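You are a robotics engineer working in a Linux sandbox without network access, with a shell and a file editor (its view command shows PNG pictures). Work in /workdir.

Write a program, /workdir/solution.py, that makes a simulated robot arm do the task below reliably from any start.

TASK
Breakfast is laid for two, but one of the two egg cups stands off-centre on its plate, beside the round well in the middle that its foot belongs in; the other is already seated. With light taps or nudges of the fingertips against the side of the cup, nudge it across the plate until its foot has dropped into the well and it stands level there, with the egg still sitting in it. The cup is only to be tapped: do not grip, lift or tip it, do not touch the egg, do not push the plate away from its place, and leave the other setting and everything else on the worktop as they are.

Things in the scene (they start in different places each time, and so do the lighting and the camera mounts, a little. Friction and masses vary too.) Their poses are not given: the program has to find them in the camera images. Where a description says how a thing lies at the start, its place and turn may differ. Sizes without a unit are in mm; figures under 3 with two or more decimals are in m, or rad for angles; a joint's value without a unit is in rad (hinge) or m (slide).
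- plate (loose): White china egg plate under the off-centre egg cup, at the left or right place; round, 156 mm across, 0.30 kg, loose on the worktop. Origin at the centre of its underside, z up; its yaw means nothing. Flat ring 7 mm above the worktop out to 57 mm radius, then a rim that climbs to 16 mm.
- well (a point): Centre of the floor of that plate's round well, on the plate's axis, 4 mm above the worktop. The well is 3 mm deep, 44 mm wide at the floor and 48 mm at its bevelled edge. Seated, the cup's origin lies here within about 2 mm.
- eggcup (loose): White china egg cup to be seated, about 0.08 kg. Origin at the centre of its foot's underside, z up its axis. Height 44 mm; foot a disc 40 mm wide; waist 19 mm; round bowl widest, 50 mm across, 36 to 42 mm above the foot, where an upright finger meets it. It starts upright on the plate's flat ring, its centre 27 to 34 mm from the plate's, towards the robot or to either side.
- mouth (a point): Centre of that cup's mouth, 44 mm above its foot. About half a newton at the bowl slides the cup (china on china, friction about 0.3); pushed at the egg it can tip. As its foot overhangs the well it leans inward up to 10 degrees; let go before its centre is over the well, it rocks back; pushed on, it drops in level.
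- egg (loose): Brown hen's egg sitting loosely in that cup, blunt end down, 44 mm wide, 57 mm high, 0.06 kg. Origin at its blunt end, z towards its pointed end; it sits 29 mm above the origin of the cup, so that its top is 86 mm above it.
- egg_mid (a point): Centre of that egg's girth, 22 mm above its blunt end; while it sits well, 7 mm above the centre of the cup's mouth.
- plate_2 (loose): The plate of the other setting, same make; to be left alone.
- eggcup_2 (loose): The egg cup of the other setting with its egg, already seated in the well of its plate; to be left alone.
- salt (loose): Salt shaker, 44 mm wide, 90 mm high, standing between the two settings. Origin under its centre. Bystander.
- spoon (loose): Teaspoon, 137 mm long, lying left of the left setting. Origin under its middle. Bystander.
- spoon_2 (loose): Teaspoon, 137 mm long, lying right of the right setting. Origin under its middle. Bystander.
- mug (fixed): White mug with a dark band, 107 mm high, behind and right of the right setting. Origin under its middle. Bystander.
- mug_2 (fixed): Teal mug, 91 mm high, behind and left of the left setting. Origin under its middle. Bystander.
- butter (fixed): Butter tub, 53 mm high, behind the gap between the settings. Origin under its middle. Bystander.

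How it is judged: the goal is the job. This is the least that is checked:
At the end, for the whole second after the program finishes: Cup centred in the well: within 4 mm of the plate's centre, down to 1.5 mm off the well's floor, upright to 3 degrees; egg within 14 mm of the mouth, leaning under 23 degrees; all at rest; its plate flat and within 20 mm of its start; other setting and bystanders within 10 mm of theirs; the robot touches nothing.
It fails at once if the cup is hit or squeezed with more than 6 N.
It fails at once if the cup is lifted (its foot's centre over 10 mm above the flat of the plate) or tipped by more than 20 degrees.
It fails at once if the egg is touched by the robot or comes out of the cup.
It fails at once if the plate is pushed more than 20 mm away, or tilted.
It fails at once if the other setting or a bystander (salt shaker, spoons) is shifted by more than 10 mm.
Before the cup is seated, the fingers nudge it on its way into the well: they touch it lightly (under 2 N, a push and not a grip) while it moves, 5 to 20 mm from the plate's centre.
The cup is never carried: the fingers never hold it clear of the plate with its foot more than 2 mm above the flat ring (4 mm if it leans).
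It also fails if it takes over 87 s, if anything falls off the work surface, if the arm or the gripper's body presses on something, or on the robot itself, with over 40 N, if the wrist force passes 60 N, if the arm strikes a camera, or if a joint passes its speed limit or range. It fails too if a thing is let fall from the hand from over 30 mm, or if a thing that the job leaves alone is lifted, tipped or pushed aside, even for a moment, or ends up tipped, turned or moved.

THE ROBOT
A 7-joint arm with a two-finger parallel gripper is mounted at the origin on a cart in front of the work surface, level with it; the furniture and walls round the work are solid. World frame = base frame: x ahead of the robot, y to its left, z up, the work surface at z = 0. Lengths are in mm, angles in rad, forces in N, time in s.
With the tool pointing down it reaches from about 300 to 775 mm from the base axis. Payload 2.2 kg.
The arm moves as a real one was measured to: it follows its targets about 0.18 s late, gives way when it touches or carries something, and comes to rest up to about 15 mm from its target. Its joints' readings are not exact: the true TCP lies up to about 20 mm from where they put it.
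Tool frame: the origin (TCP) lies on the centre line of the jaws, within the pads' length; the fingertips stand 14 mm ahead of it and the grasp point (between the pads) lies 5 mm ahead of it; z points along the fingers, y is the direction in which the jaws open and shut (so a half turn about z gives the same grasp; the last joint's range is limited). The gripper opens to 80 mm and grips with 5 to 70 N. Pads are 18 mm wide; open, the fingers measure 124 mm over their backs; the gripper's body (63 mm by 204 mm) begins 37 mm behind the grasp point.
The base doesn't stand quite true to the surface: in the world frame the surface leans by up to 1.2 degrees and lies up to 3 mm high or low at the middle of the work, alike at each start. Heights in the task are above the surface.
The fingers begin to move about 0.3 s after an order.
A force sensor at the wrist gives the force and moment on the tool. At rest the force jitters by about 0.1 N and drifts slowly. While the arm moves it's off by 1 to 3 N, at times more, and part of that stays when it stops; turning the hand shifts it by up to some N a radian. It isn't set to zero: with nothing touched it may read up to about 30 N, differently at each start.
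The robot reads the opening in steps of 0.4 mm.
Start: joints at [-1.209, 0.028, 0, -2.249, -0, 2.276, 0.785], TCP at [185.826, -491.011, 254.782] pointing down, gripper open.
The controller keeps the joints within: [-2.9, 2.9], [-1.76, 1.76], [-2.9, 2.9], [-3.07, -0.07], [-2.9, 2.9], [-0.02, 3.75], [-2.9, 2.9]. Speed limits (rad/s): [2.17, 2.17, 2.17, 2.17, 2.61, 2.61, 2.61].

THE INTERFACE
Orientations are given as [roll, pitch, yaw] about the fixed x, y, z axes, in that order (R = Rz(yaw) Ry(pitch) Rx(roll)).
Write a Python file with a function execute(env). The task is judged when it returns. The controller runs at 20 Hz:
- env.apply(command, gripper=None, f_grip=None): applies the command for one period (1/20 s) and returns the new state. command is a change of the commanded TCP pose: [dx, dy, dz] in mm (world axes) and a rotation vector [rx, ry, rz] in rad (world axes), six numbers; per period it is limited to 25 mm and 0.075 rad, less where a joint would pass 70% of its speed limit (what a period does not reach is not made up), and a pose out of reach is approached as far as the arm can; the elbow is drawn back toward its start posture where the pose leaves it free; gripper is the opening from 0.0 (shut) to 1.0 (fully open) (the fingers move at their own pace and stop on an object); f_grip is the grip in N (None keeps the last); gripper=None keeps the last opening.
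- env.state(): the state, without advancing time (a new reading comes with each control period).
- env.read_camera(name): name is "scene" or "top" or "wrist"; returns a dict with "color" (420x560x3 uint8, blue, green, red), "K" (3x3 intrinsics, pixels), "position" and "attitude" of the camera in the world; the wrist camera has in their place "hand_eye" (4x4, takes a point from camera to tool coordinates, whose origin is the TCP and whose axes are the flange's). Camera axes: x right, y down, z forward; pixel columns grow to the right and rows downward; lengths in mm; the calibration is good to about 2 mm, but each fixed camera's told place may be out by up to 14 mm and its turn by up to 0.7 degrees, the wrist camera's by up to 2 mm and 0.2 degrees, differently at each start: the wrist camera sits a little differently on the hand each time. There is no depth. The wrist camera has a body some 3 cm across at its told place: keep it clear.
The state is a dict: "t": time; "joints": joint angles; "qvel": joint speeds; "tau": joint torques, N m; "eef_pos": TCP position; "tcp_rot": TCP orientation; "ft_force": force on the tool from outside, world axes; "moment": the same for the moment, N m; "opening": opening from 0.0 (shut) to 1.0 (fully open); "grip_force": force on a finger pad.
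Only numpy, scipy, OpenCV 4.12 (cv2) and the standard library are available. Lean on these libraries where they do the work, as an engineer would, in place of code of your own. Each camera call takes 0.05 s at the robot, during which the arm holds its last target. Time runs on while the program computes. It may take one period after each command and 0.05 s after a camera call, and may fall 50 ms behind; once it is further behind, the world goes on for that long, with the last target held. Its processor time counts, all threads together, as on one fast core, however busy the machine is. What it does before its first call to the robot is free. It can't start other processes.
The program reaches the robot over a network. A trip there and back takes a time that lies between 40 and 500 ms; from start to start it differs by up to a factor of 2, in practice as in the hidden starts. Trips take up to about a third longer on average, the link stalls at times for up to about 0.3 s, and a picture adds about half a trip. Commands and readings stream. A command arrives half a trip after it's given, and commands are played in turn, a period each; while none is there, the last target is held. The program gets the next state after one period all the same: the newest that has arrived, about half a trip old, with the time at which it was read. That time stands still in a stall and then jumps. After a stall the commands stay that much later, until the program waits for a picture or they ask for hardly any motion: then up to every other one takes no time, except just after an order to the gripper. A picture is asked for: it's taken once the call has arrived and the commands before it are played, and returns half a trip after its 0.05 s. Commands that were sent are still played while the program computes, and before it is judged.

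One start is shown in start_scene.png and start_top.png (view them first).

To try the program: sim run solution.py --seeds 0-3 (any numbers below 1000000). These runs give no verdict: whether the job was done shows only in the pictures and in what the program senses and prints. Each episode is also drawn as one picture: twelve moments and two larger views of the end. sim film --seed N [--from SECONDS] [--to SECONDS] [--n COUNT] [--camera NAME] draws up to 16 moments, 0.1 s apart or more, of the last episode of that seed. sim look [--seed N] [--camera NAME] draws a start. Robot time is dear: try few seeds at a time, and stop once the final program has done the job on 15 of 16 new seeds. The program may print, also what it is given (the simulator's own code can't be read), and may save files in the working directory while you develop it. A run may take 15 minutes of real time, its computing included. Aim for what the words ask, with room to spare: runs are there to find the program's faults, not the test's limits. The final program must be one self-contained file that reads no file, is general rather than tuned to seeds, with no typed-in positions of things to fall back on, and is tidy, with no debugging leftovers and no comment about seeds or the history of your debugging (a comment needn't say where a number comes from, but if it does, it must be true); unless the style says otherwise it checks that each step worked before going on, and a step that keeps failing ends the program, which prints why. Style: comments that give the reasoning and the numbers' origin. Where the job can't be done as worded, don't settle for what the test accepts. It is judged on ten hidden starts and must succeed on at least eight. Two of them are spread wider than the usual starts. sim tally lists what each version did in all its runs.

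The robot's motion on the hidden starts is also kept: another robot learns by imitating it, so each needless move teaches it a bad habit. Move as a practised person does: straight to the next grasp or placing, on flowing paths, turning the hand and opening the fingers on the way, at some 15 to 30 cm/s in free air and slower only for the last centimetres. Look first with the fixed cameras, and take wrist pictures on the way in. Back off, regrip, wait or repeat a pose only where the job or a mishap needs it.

View /workdir/start_scene.png

View /workdir/start_top.png

```bash
cd /workdir; ls -la; sim --help; sim run --help; sim film --help; sim look --help; nproc; python3 -V
```

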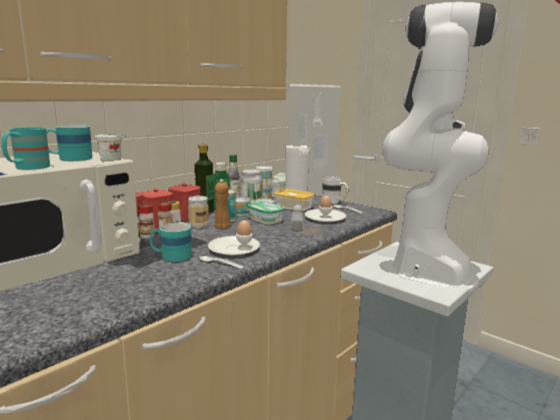

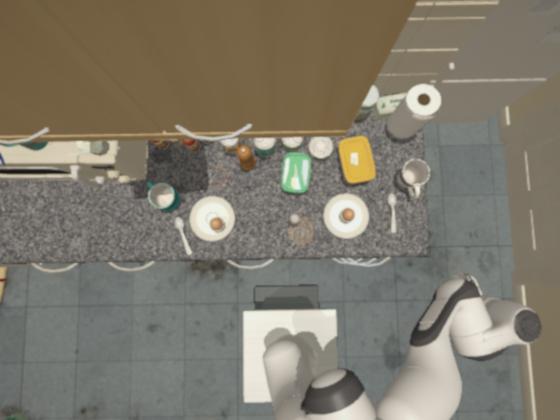

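```text
total 532
drwxr-xr-x  3 agent agent   4096 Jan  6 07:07 .
drwxr-xr-x 23 root  root    4096 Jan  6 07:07 ..
drwxr-xr-x  2 agent agent   4096 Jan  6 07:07 pics
-rw-r--r--  1 agent agent 253419 Jan  1  1970 start_scene.png
-rw-r--r--  1 agent agent 277447 Jan  1  1970 start_top.png
usage: sim [-h] {run,look,film,tally} ...

positional arguments:
  {run,look,film,tally}

options:
  -h, --help            show this help message and exit
usage: sim run [-h] [--seeds SEEDS] [--film] program

positional arguments:
  program

options:
  -h, --help     show this help message and exit
  --seeds SEEDS
  --film
usage: sim film [-h] [--seed SEED] [--from START] [--to STOP] [--n N]
                [--camera CAMERA]

options:
  -h, --help       show this help message and exit
  --seed SEED
  --from START
  --to STOP
  --n N
  --camera CAMERA
usage: sim look [-h] [--seed SEED] [--camera CAMERA]

options:
  -h, --help       show this help message and exit
  --seed SEED
  --camera CAMERA
4
Python 3.13.15
```

```bash
cd /workdir; for s in 1 2 3 4 5 6; do sim look --seed $s --camera top; done; sim look --seed 1 --camera wrist; sim look --seed 1; ls pics; sim tally
```

```text
picture: /workdir/pics/look_1.png
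picture: /workdir/pics/look_2.png
picture: /workdir/pics/look_3.png
picture: /workdir/pics/look_4.png
picture: /workdir/pics/look_5.png
picture: /workdir/pics/look_6.png
picture: /workdir/pics/look_7.png
picture: /workdir/pics/look_8.png
look_1.png
look_2.png
look_3.png
look_4.png
look_5.png
look_6.png
look_7.png
look_8.png
no runs yet
```

```bash
cd /workdir; python3 -c "
import cv2,numpy as np
im=[cv2.imread(f'pics/look_{i}.png') for i in range(1,9)]
print([i.shape for i in im])
cv2.imwrite('m.png',np.vstack([np.hstack(im[i:i+2]) for i in (0,2,4)]))
"
```

View /workdir/m.png

View /workdir/pics/look_7.png

View /workdir/pics/look_8.png

```text
[(420, 560, 3), (420, 560, 3), (420, 560, 3), (420, 560, 3), (420, 560, 3), (420, 560, 3), (420, 560, 3), (420, 560, 3)]
```

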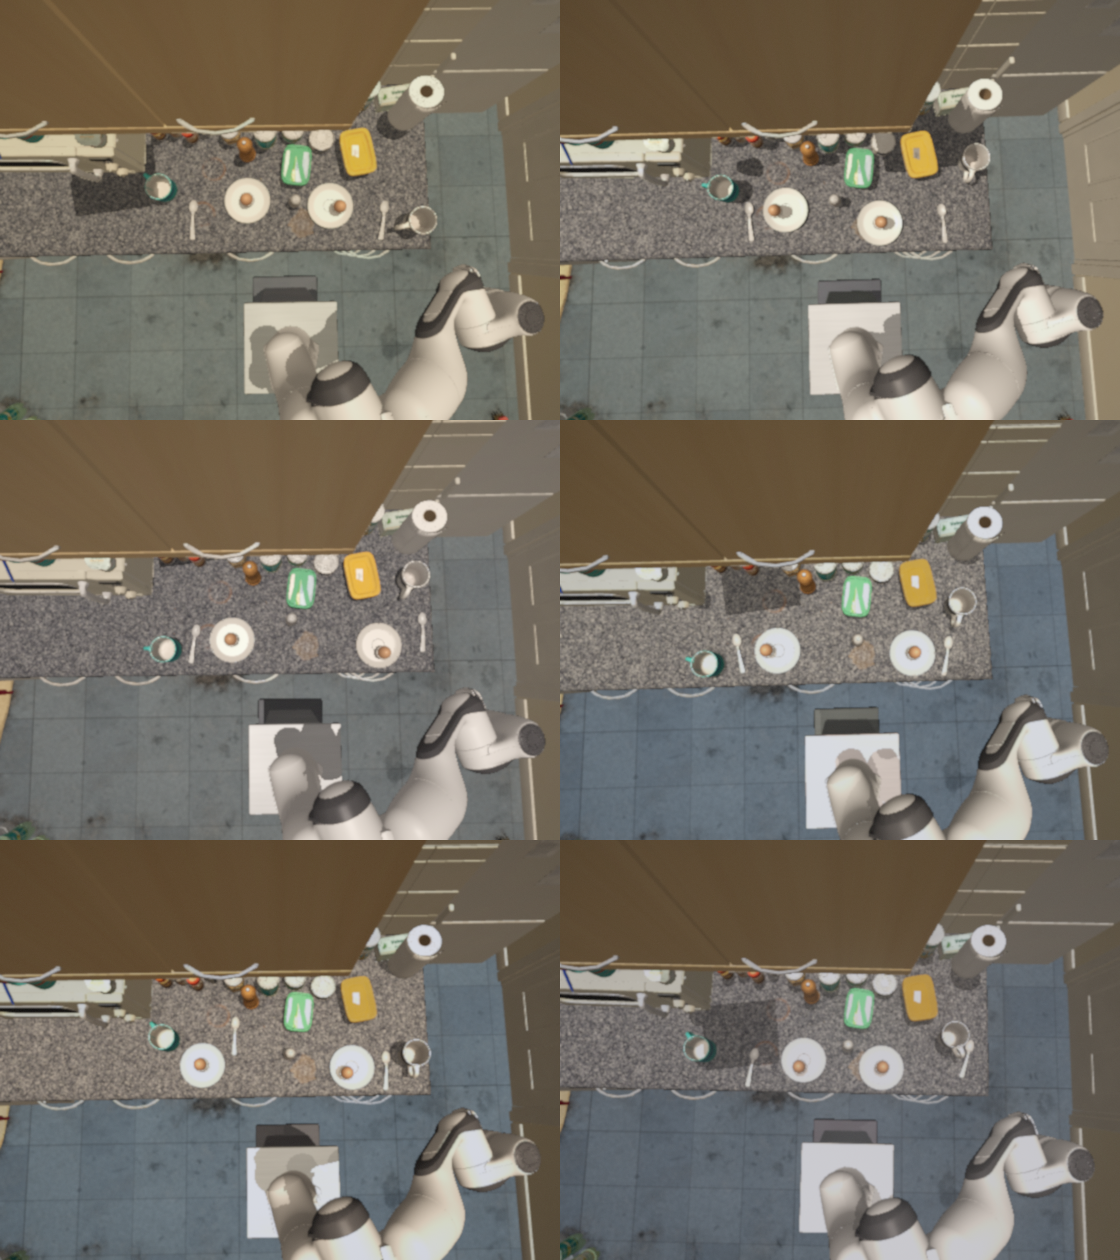

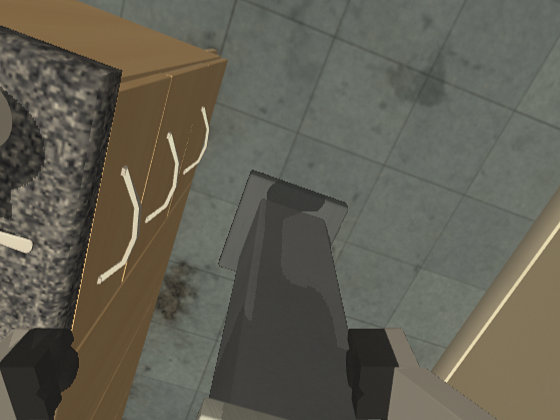

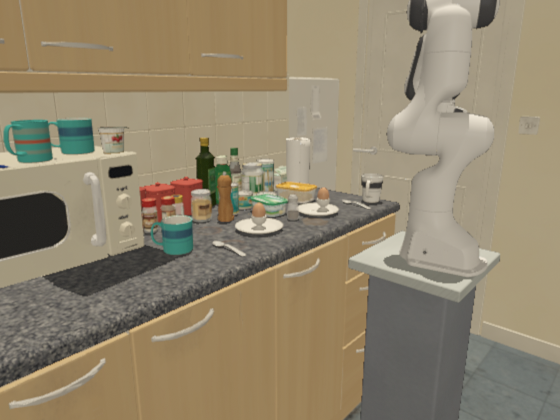

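```bash
cd /workdir; mkdir -p d; cat > probe.py <<'E'
import numpy as np, pickle, time
def execute(env):
    np.set_printoptions(precision=3,suppress=True)
    s=env.state(); print(s)
    out={}
    for n in ("top","scene","wrist"):
        c=env.read_camera(n); out[n]=c
        print(n,{k:v for k,v in c.items() if k!='color'}, env.state()['t'])
    for i in range(30):
        s=env.apply([0]*6,gripper=0.0)
    print(s)
    out['wrist2']=env.read_camera('wrist')
    pickle.dump(out,open(f'/workdir/d/p_{int(abs(out["top"]["position"][0])*1000)}.pkl','wb'))
E
sim run probe.py --seeds 1; ls d
```

```text
seed 1: ran (4.91 s)
  peaks (forces smoothed over 0.04 s; joint_speed as a share of its limit): {'wrist_N': 0.06, 'joint_speed': 0.0}
  printed:
    {'t': 0.0, 'joints': array([-1.209,  0.027,  0.   , -2.248,  0.   ,  2.276,  0.785]), 'qvel': array([-0.001, -0.   ,  0.002,  0.001,  0.001,  0.001,  0.001]), 'tau': array([  0.164, -29.134,   0.254,  20.557,   0.495,   2.196,   0.174]), 'eef_pos': array([ 185.939, -491.284,  255.604]), 'tcp_rot': array([-3.142, -0.002, -1.209]), 'ft_force': array([ 0.589, -4.56 , -1.964]), 'moment': array([ 0.009, -0.007,  0.007]), 'grip_force': 0.0, 'opening': 1.0000869565217392}
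    top {'K': array([[391.845,   0.   , 279.114],
           [  0.   , 391.845, 207.813],
           [  0.   ,   0.   ,   1.   ]]), 'position': array([ 353.712,   59.91 , 1362.495]), 'attitude': array([-3.059, -0.007, -1.59 ])} 0.3667
    scene {'K': array([[428.338,   0.   , 275.718],
           [  0.   , 428.338, 206.082],
           [  0.   ,   0.   ,   1.   ]]), 'position': array([-425.511, 1099.115,  431.808]), 'attitude': array([-1.839,  0.   , -2.408])} 0.8917
    wrist {'K': array([[387.594,   0.   , 278.399],
           [  0.   , 387.594, 206.031],
           [  0.   ,   0.   ,   1.   ]]), 'hand_eye': array([[  0.   ,  -0.932,  -0.363,  79.772],
           [  1.   ,   0.   ,   0.   ,  17.992],
           [  0.   ,  -0.363,   0.932, -77.867],
           [  0.   ,   0.   ,   0.   ,   1.   ]])} 1.4167
    {'t': 2.9167, 'joints': array([-1.209,  0.026,  0.   , -2.248, -0.   ,  2.276,  0.785]), 'qvel': array([ 0.   ,  0.   ,  0.   , -0.001, -0.001,  0.001, -0.   ]), 'tau': array([  0.22 , -29.177,   0.232,  20.497,   0.473,   2.174,   0.123]), 'eef_pos': array([ 185.935, -491.287,  255.616]), 'tcp_rot': array([ 3.142, -0.002, -1.209]), 'ft_force': array([ 0.567, -4.382, -1.85 ]), 'moment': array([ 0.01 , -0.003,  0.008]), 'grip_force': 0.0, 'opening': 0.009217391304347827}
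seed 1 drawn, picture: /workdir/pics/film_1_1.png
1 run
p_353712.pkl
```

```bash
cd /workdir; python3 -c "
import cv2,numpy as np,pickle
o=pickle.load(open('d/p_353712.pkl','rb'))
a=np.hstack([o['wrist']['color'],o['wrist2']['color']])
t=cv2.resize(o['top']['color'][110:270,150:430],None,fx=4,fy=4,interpolation=cv2.INTER_CUBIC)
cv2.imwrite('m.png',np.vstack([a,t]))
"
```

View /workdir/m.png

View /workdir/pics/film_1_1.png

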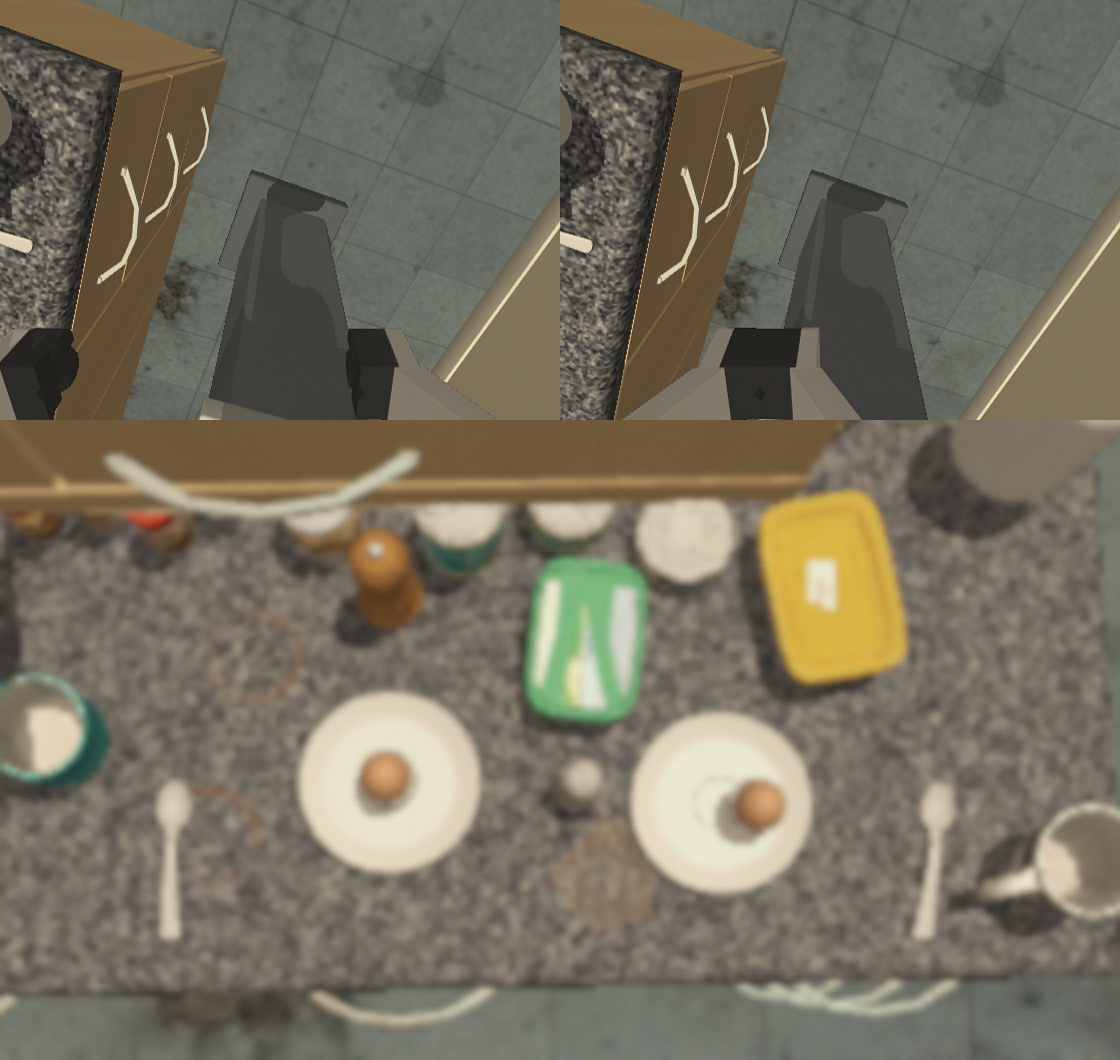

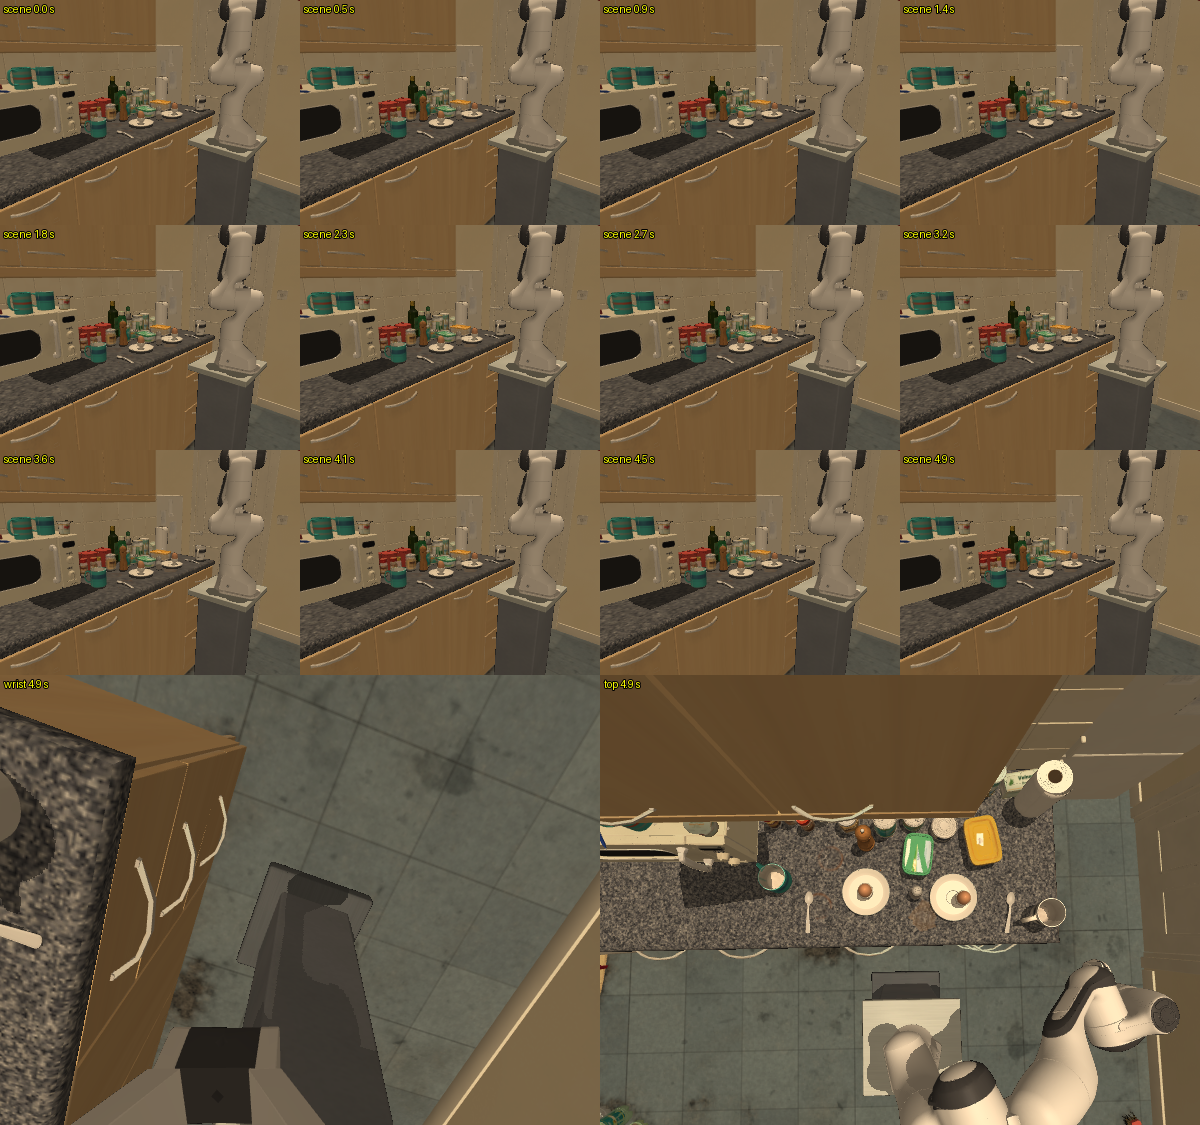

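```bash
cd /workdir; mkdir -p looks; time (for s in $(seq 100 179); do f=$(sim look --seed $s --camera top | awk '{print $2}'); mv $f looks/top_$s.png; done); python3 -c "
import cv2,numpy as np
for k in range(4):
  im=[]
  for s in range(100+20*k,120+20*k):
    a=cv2.resize(cv2.imread(f'looks/top_{s}.png')[135:275,130:450],None,fx=1.4,fy=1.4,interpolation=cv2.INTER_CUBIC)
    cv2.putText(a,str(s),(3,190),0,.6,(0,255,255),2); im.append(a)
  cv2.imwrite(f'm{k}.png',np.vstack([np.hstack(im[i:i+4]) for i in range(0,20,4)]))
"
```

View /workdir/m0.png

View /workdir/m1.png

```text

real	6m8.771s
user	0m3.166s
sys	0m0.753s
```

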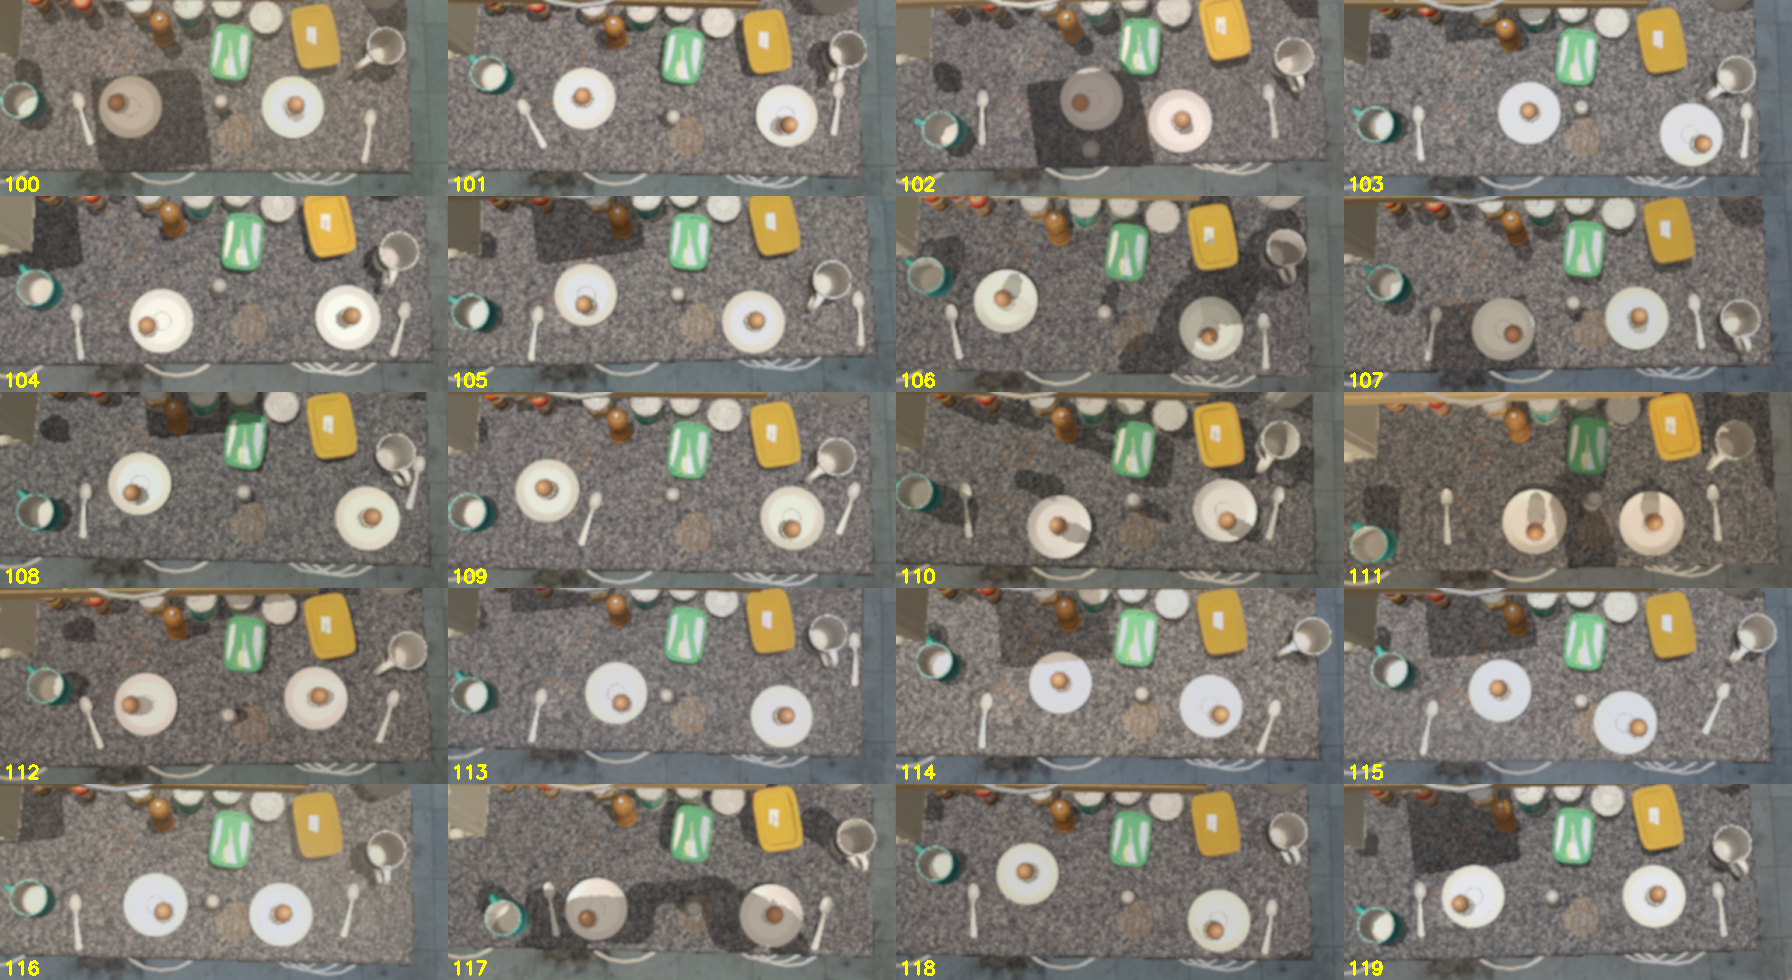

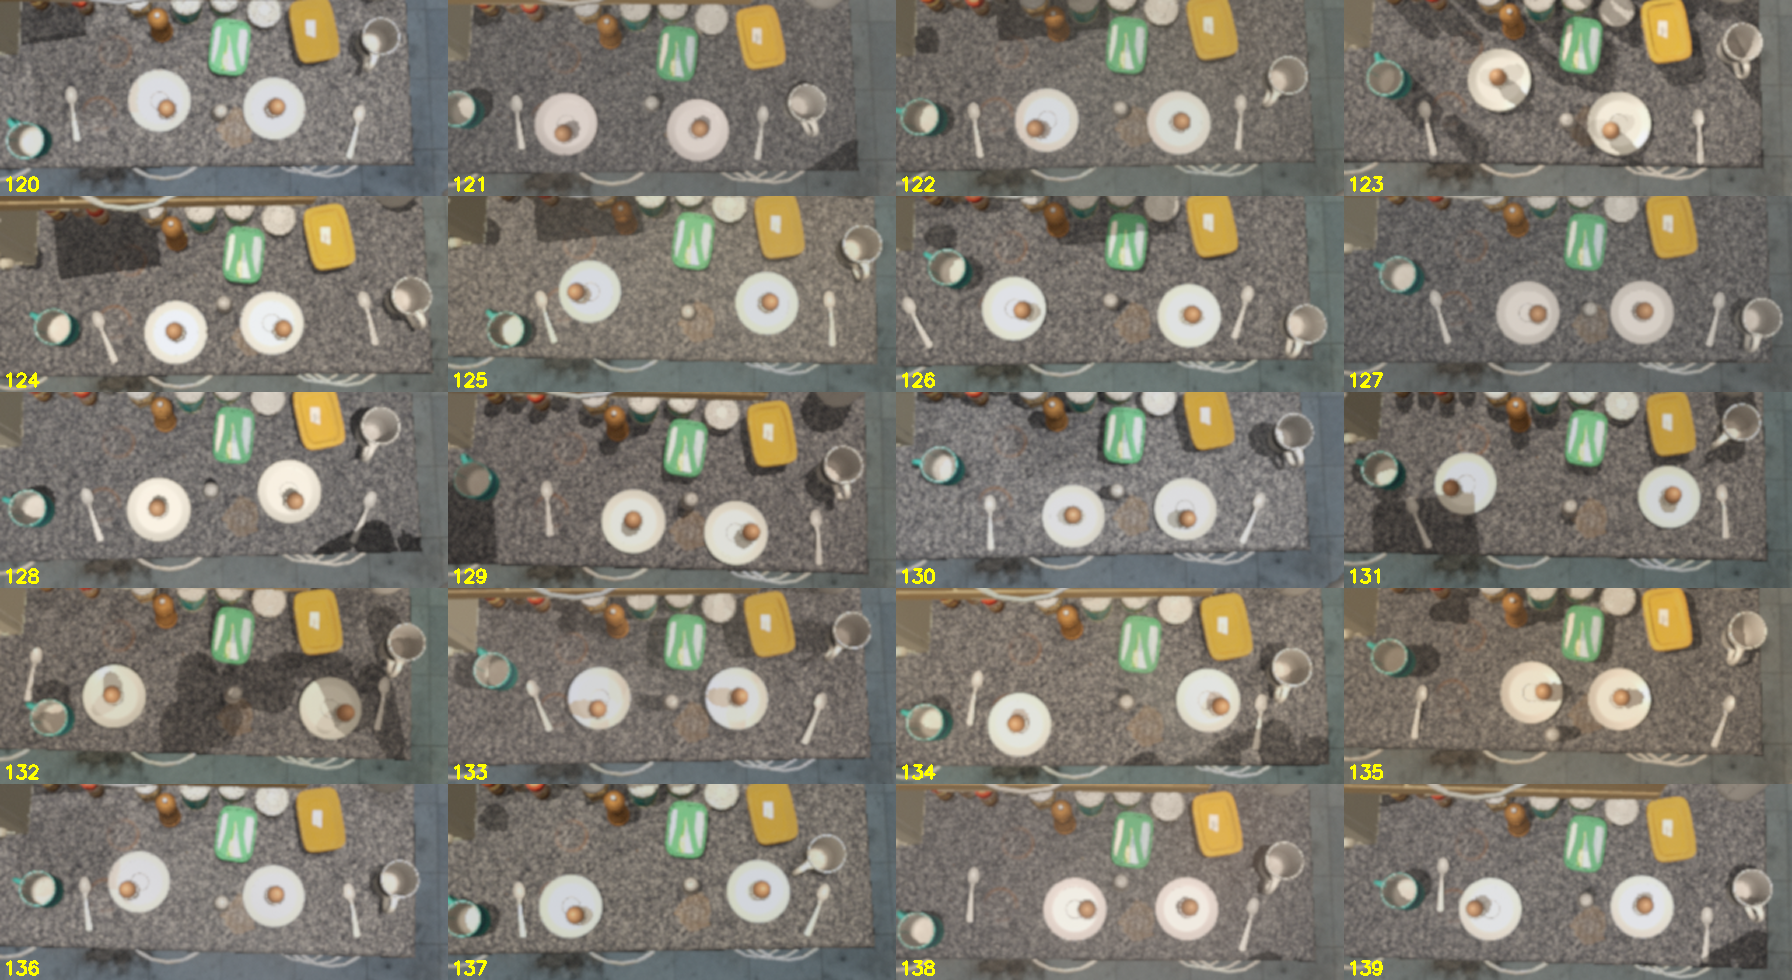

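View /workdir/m2.png

View /workdir/m3.png

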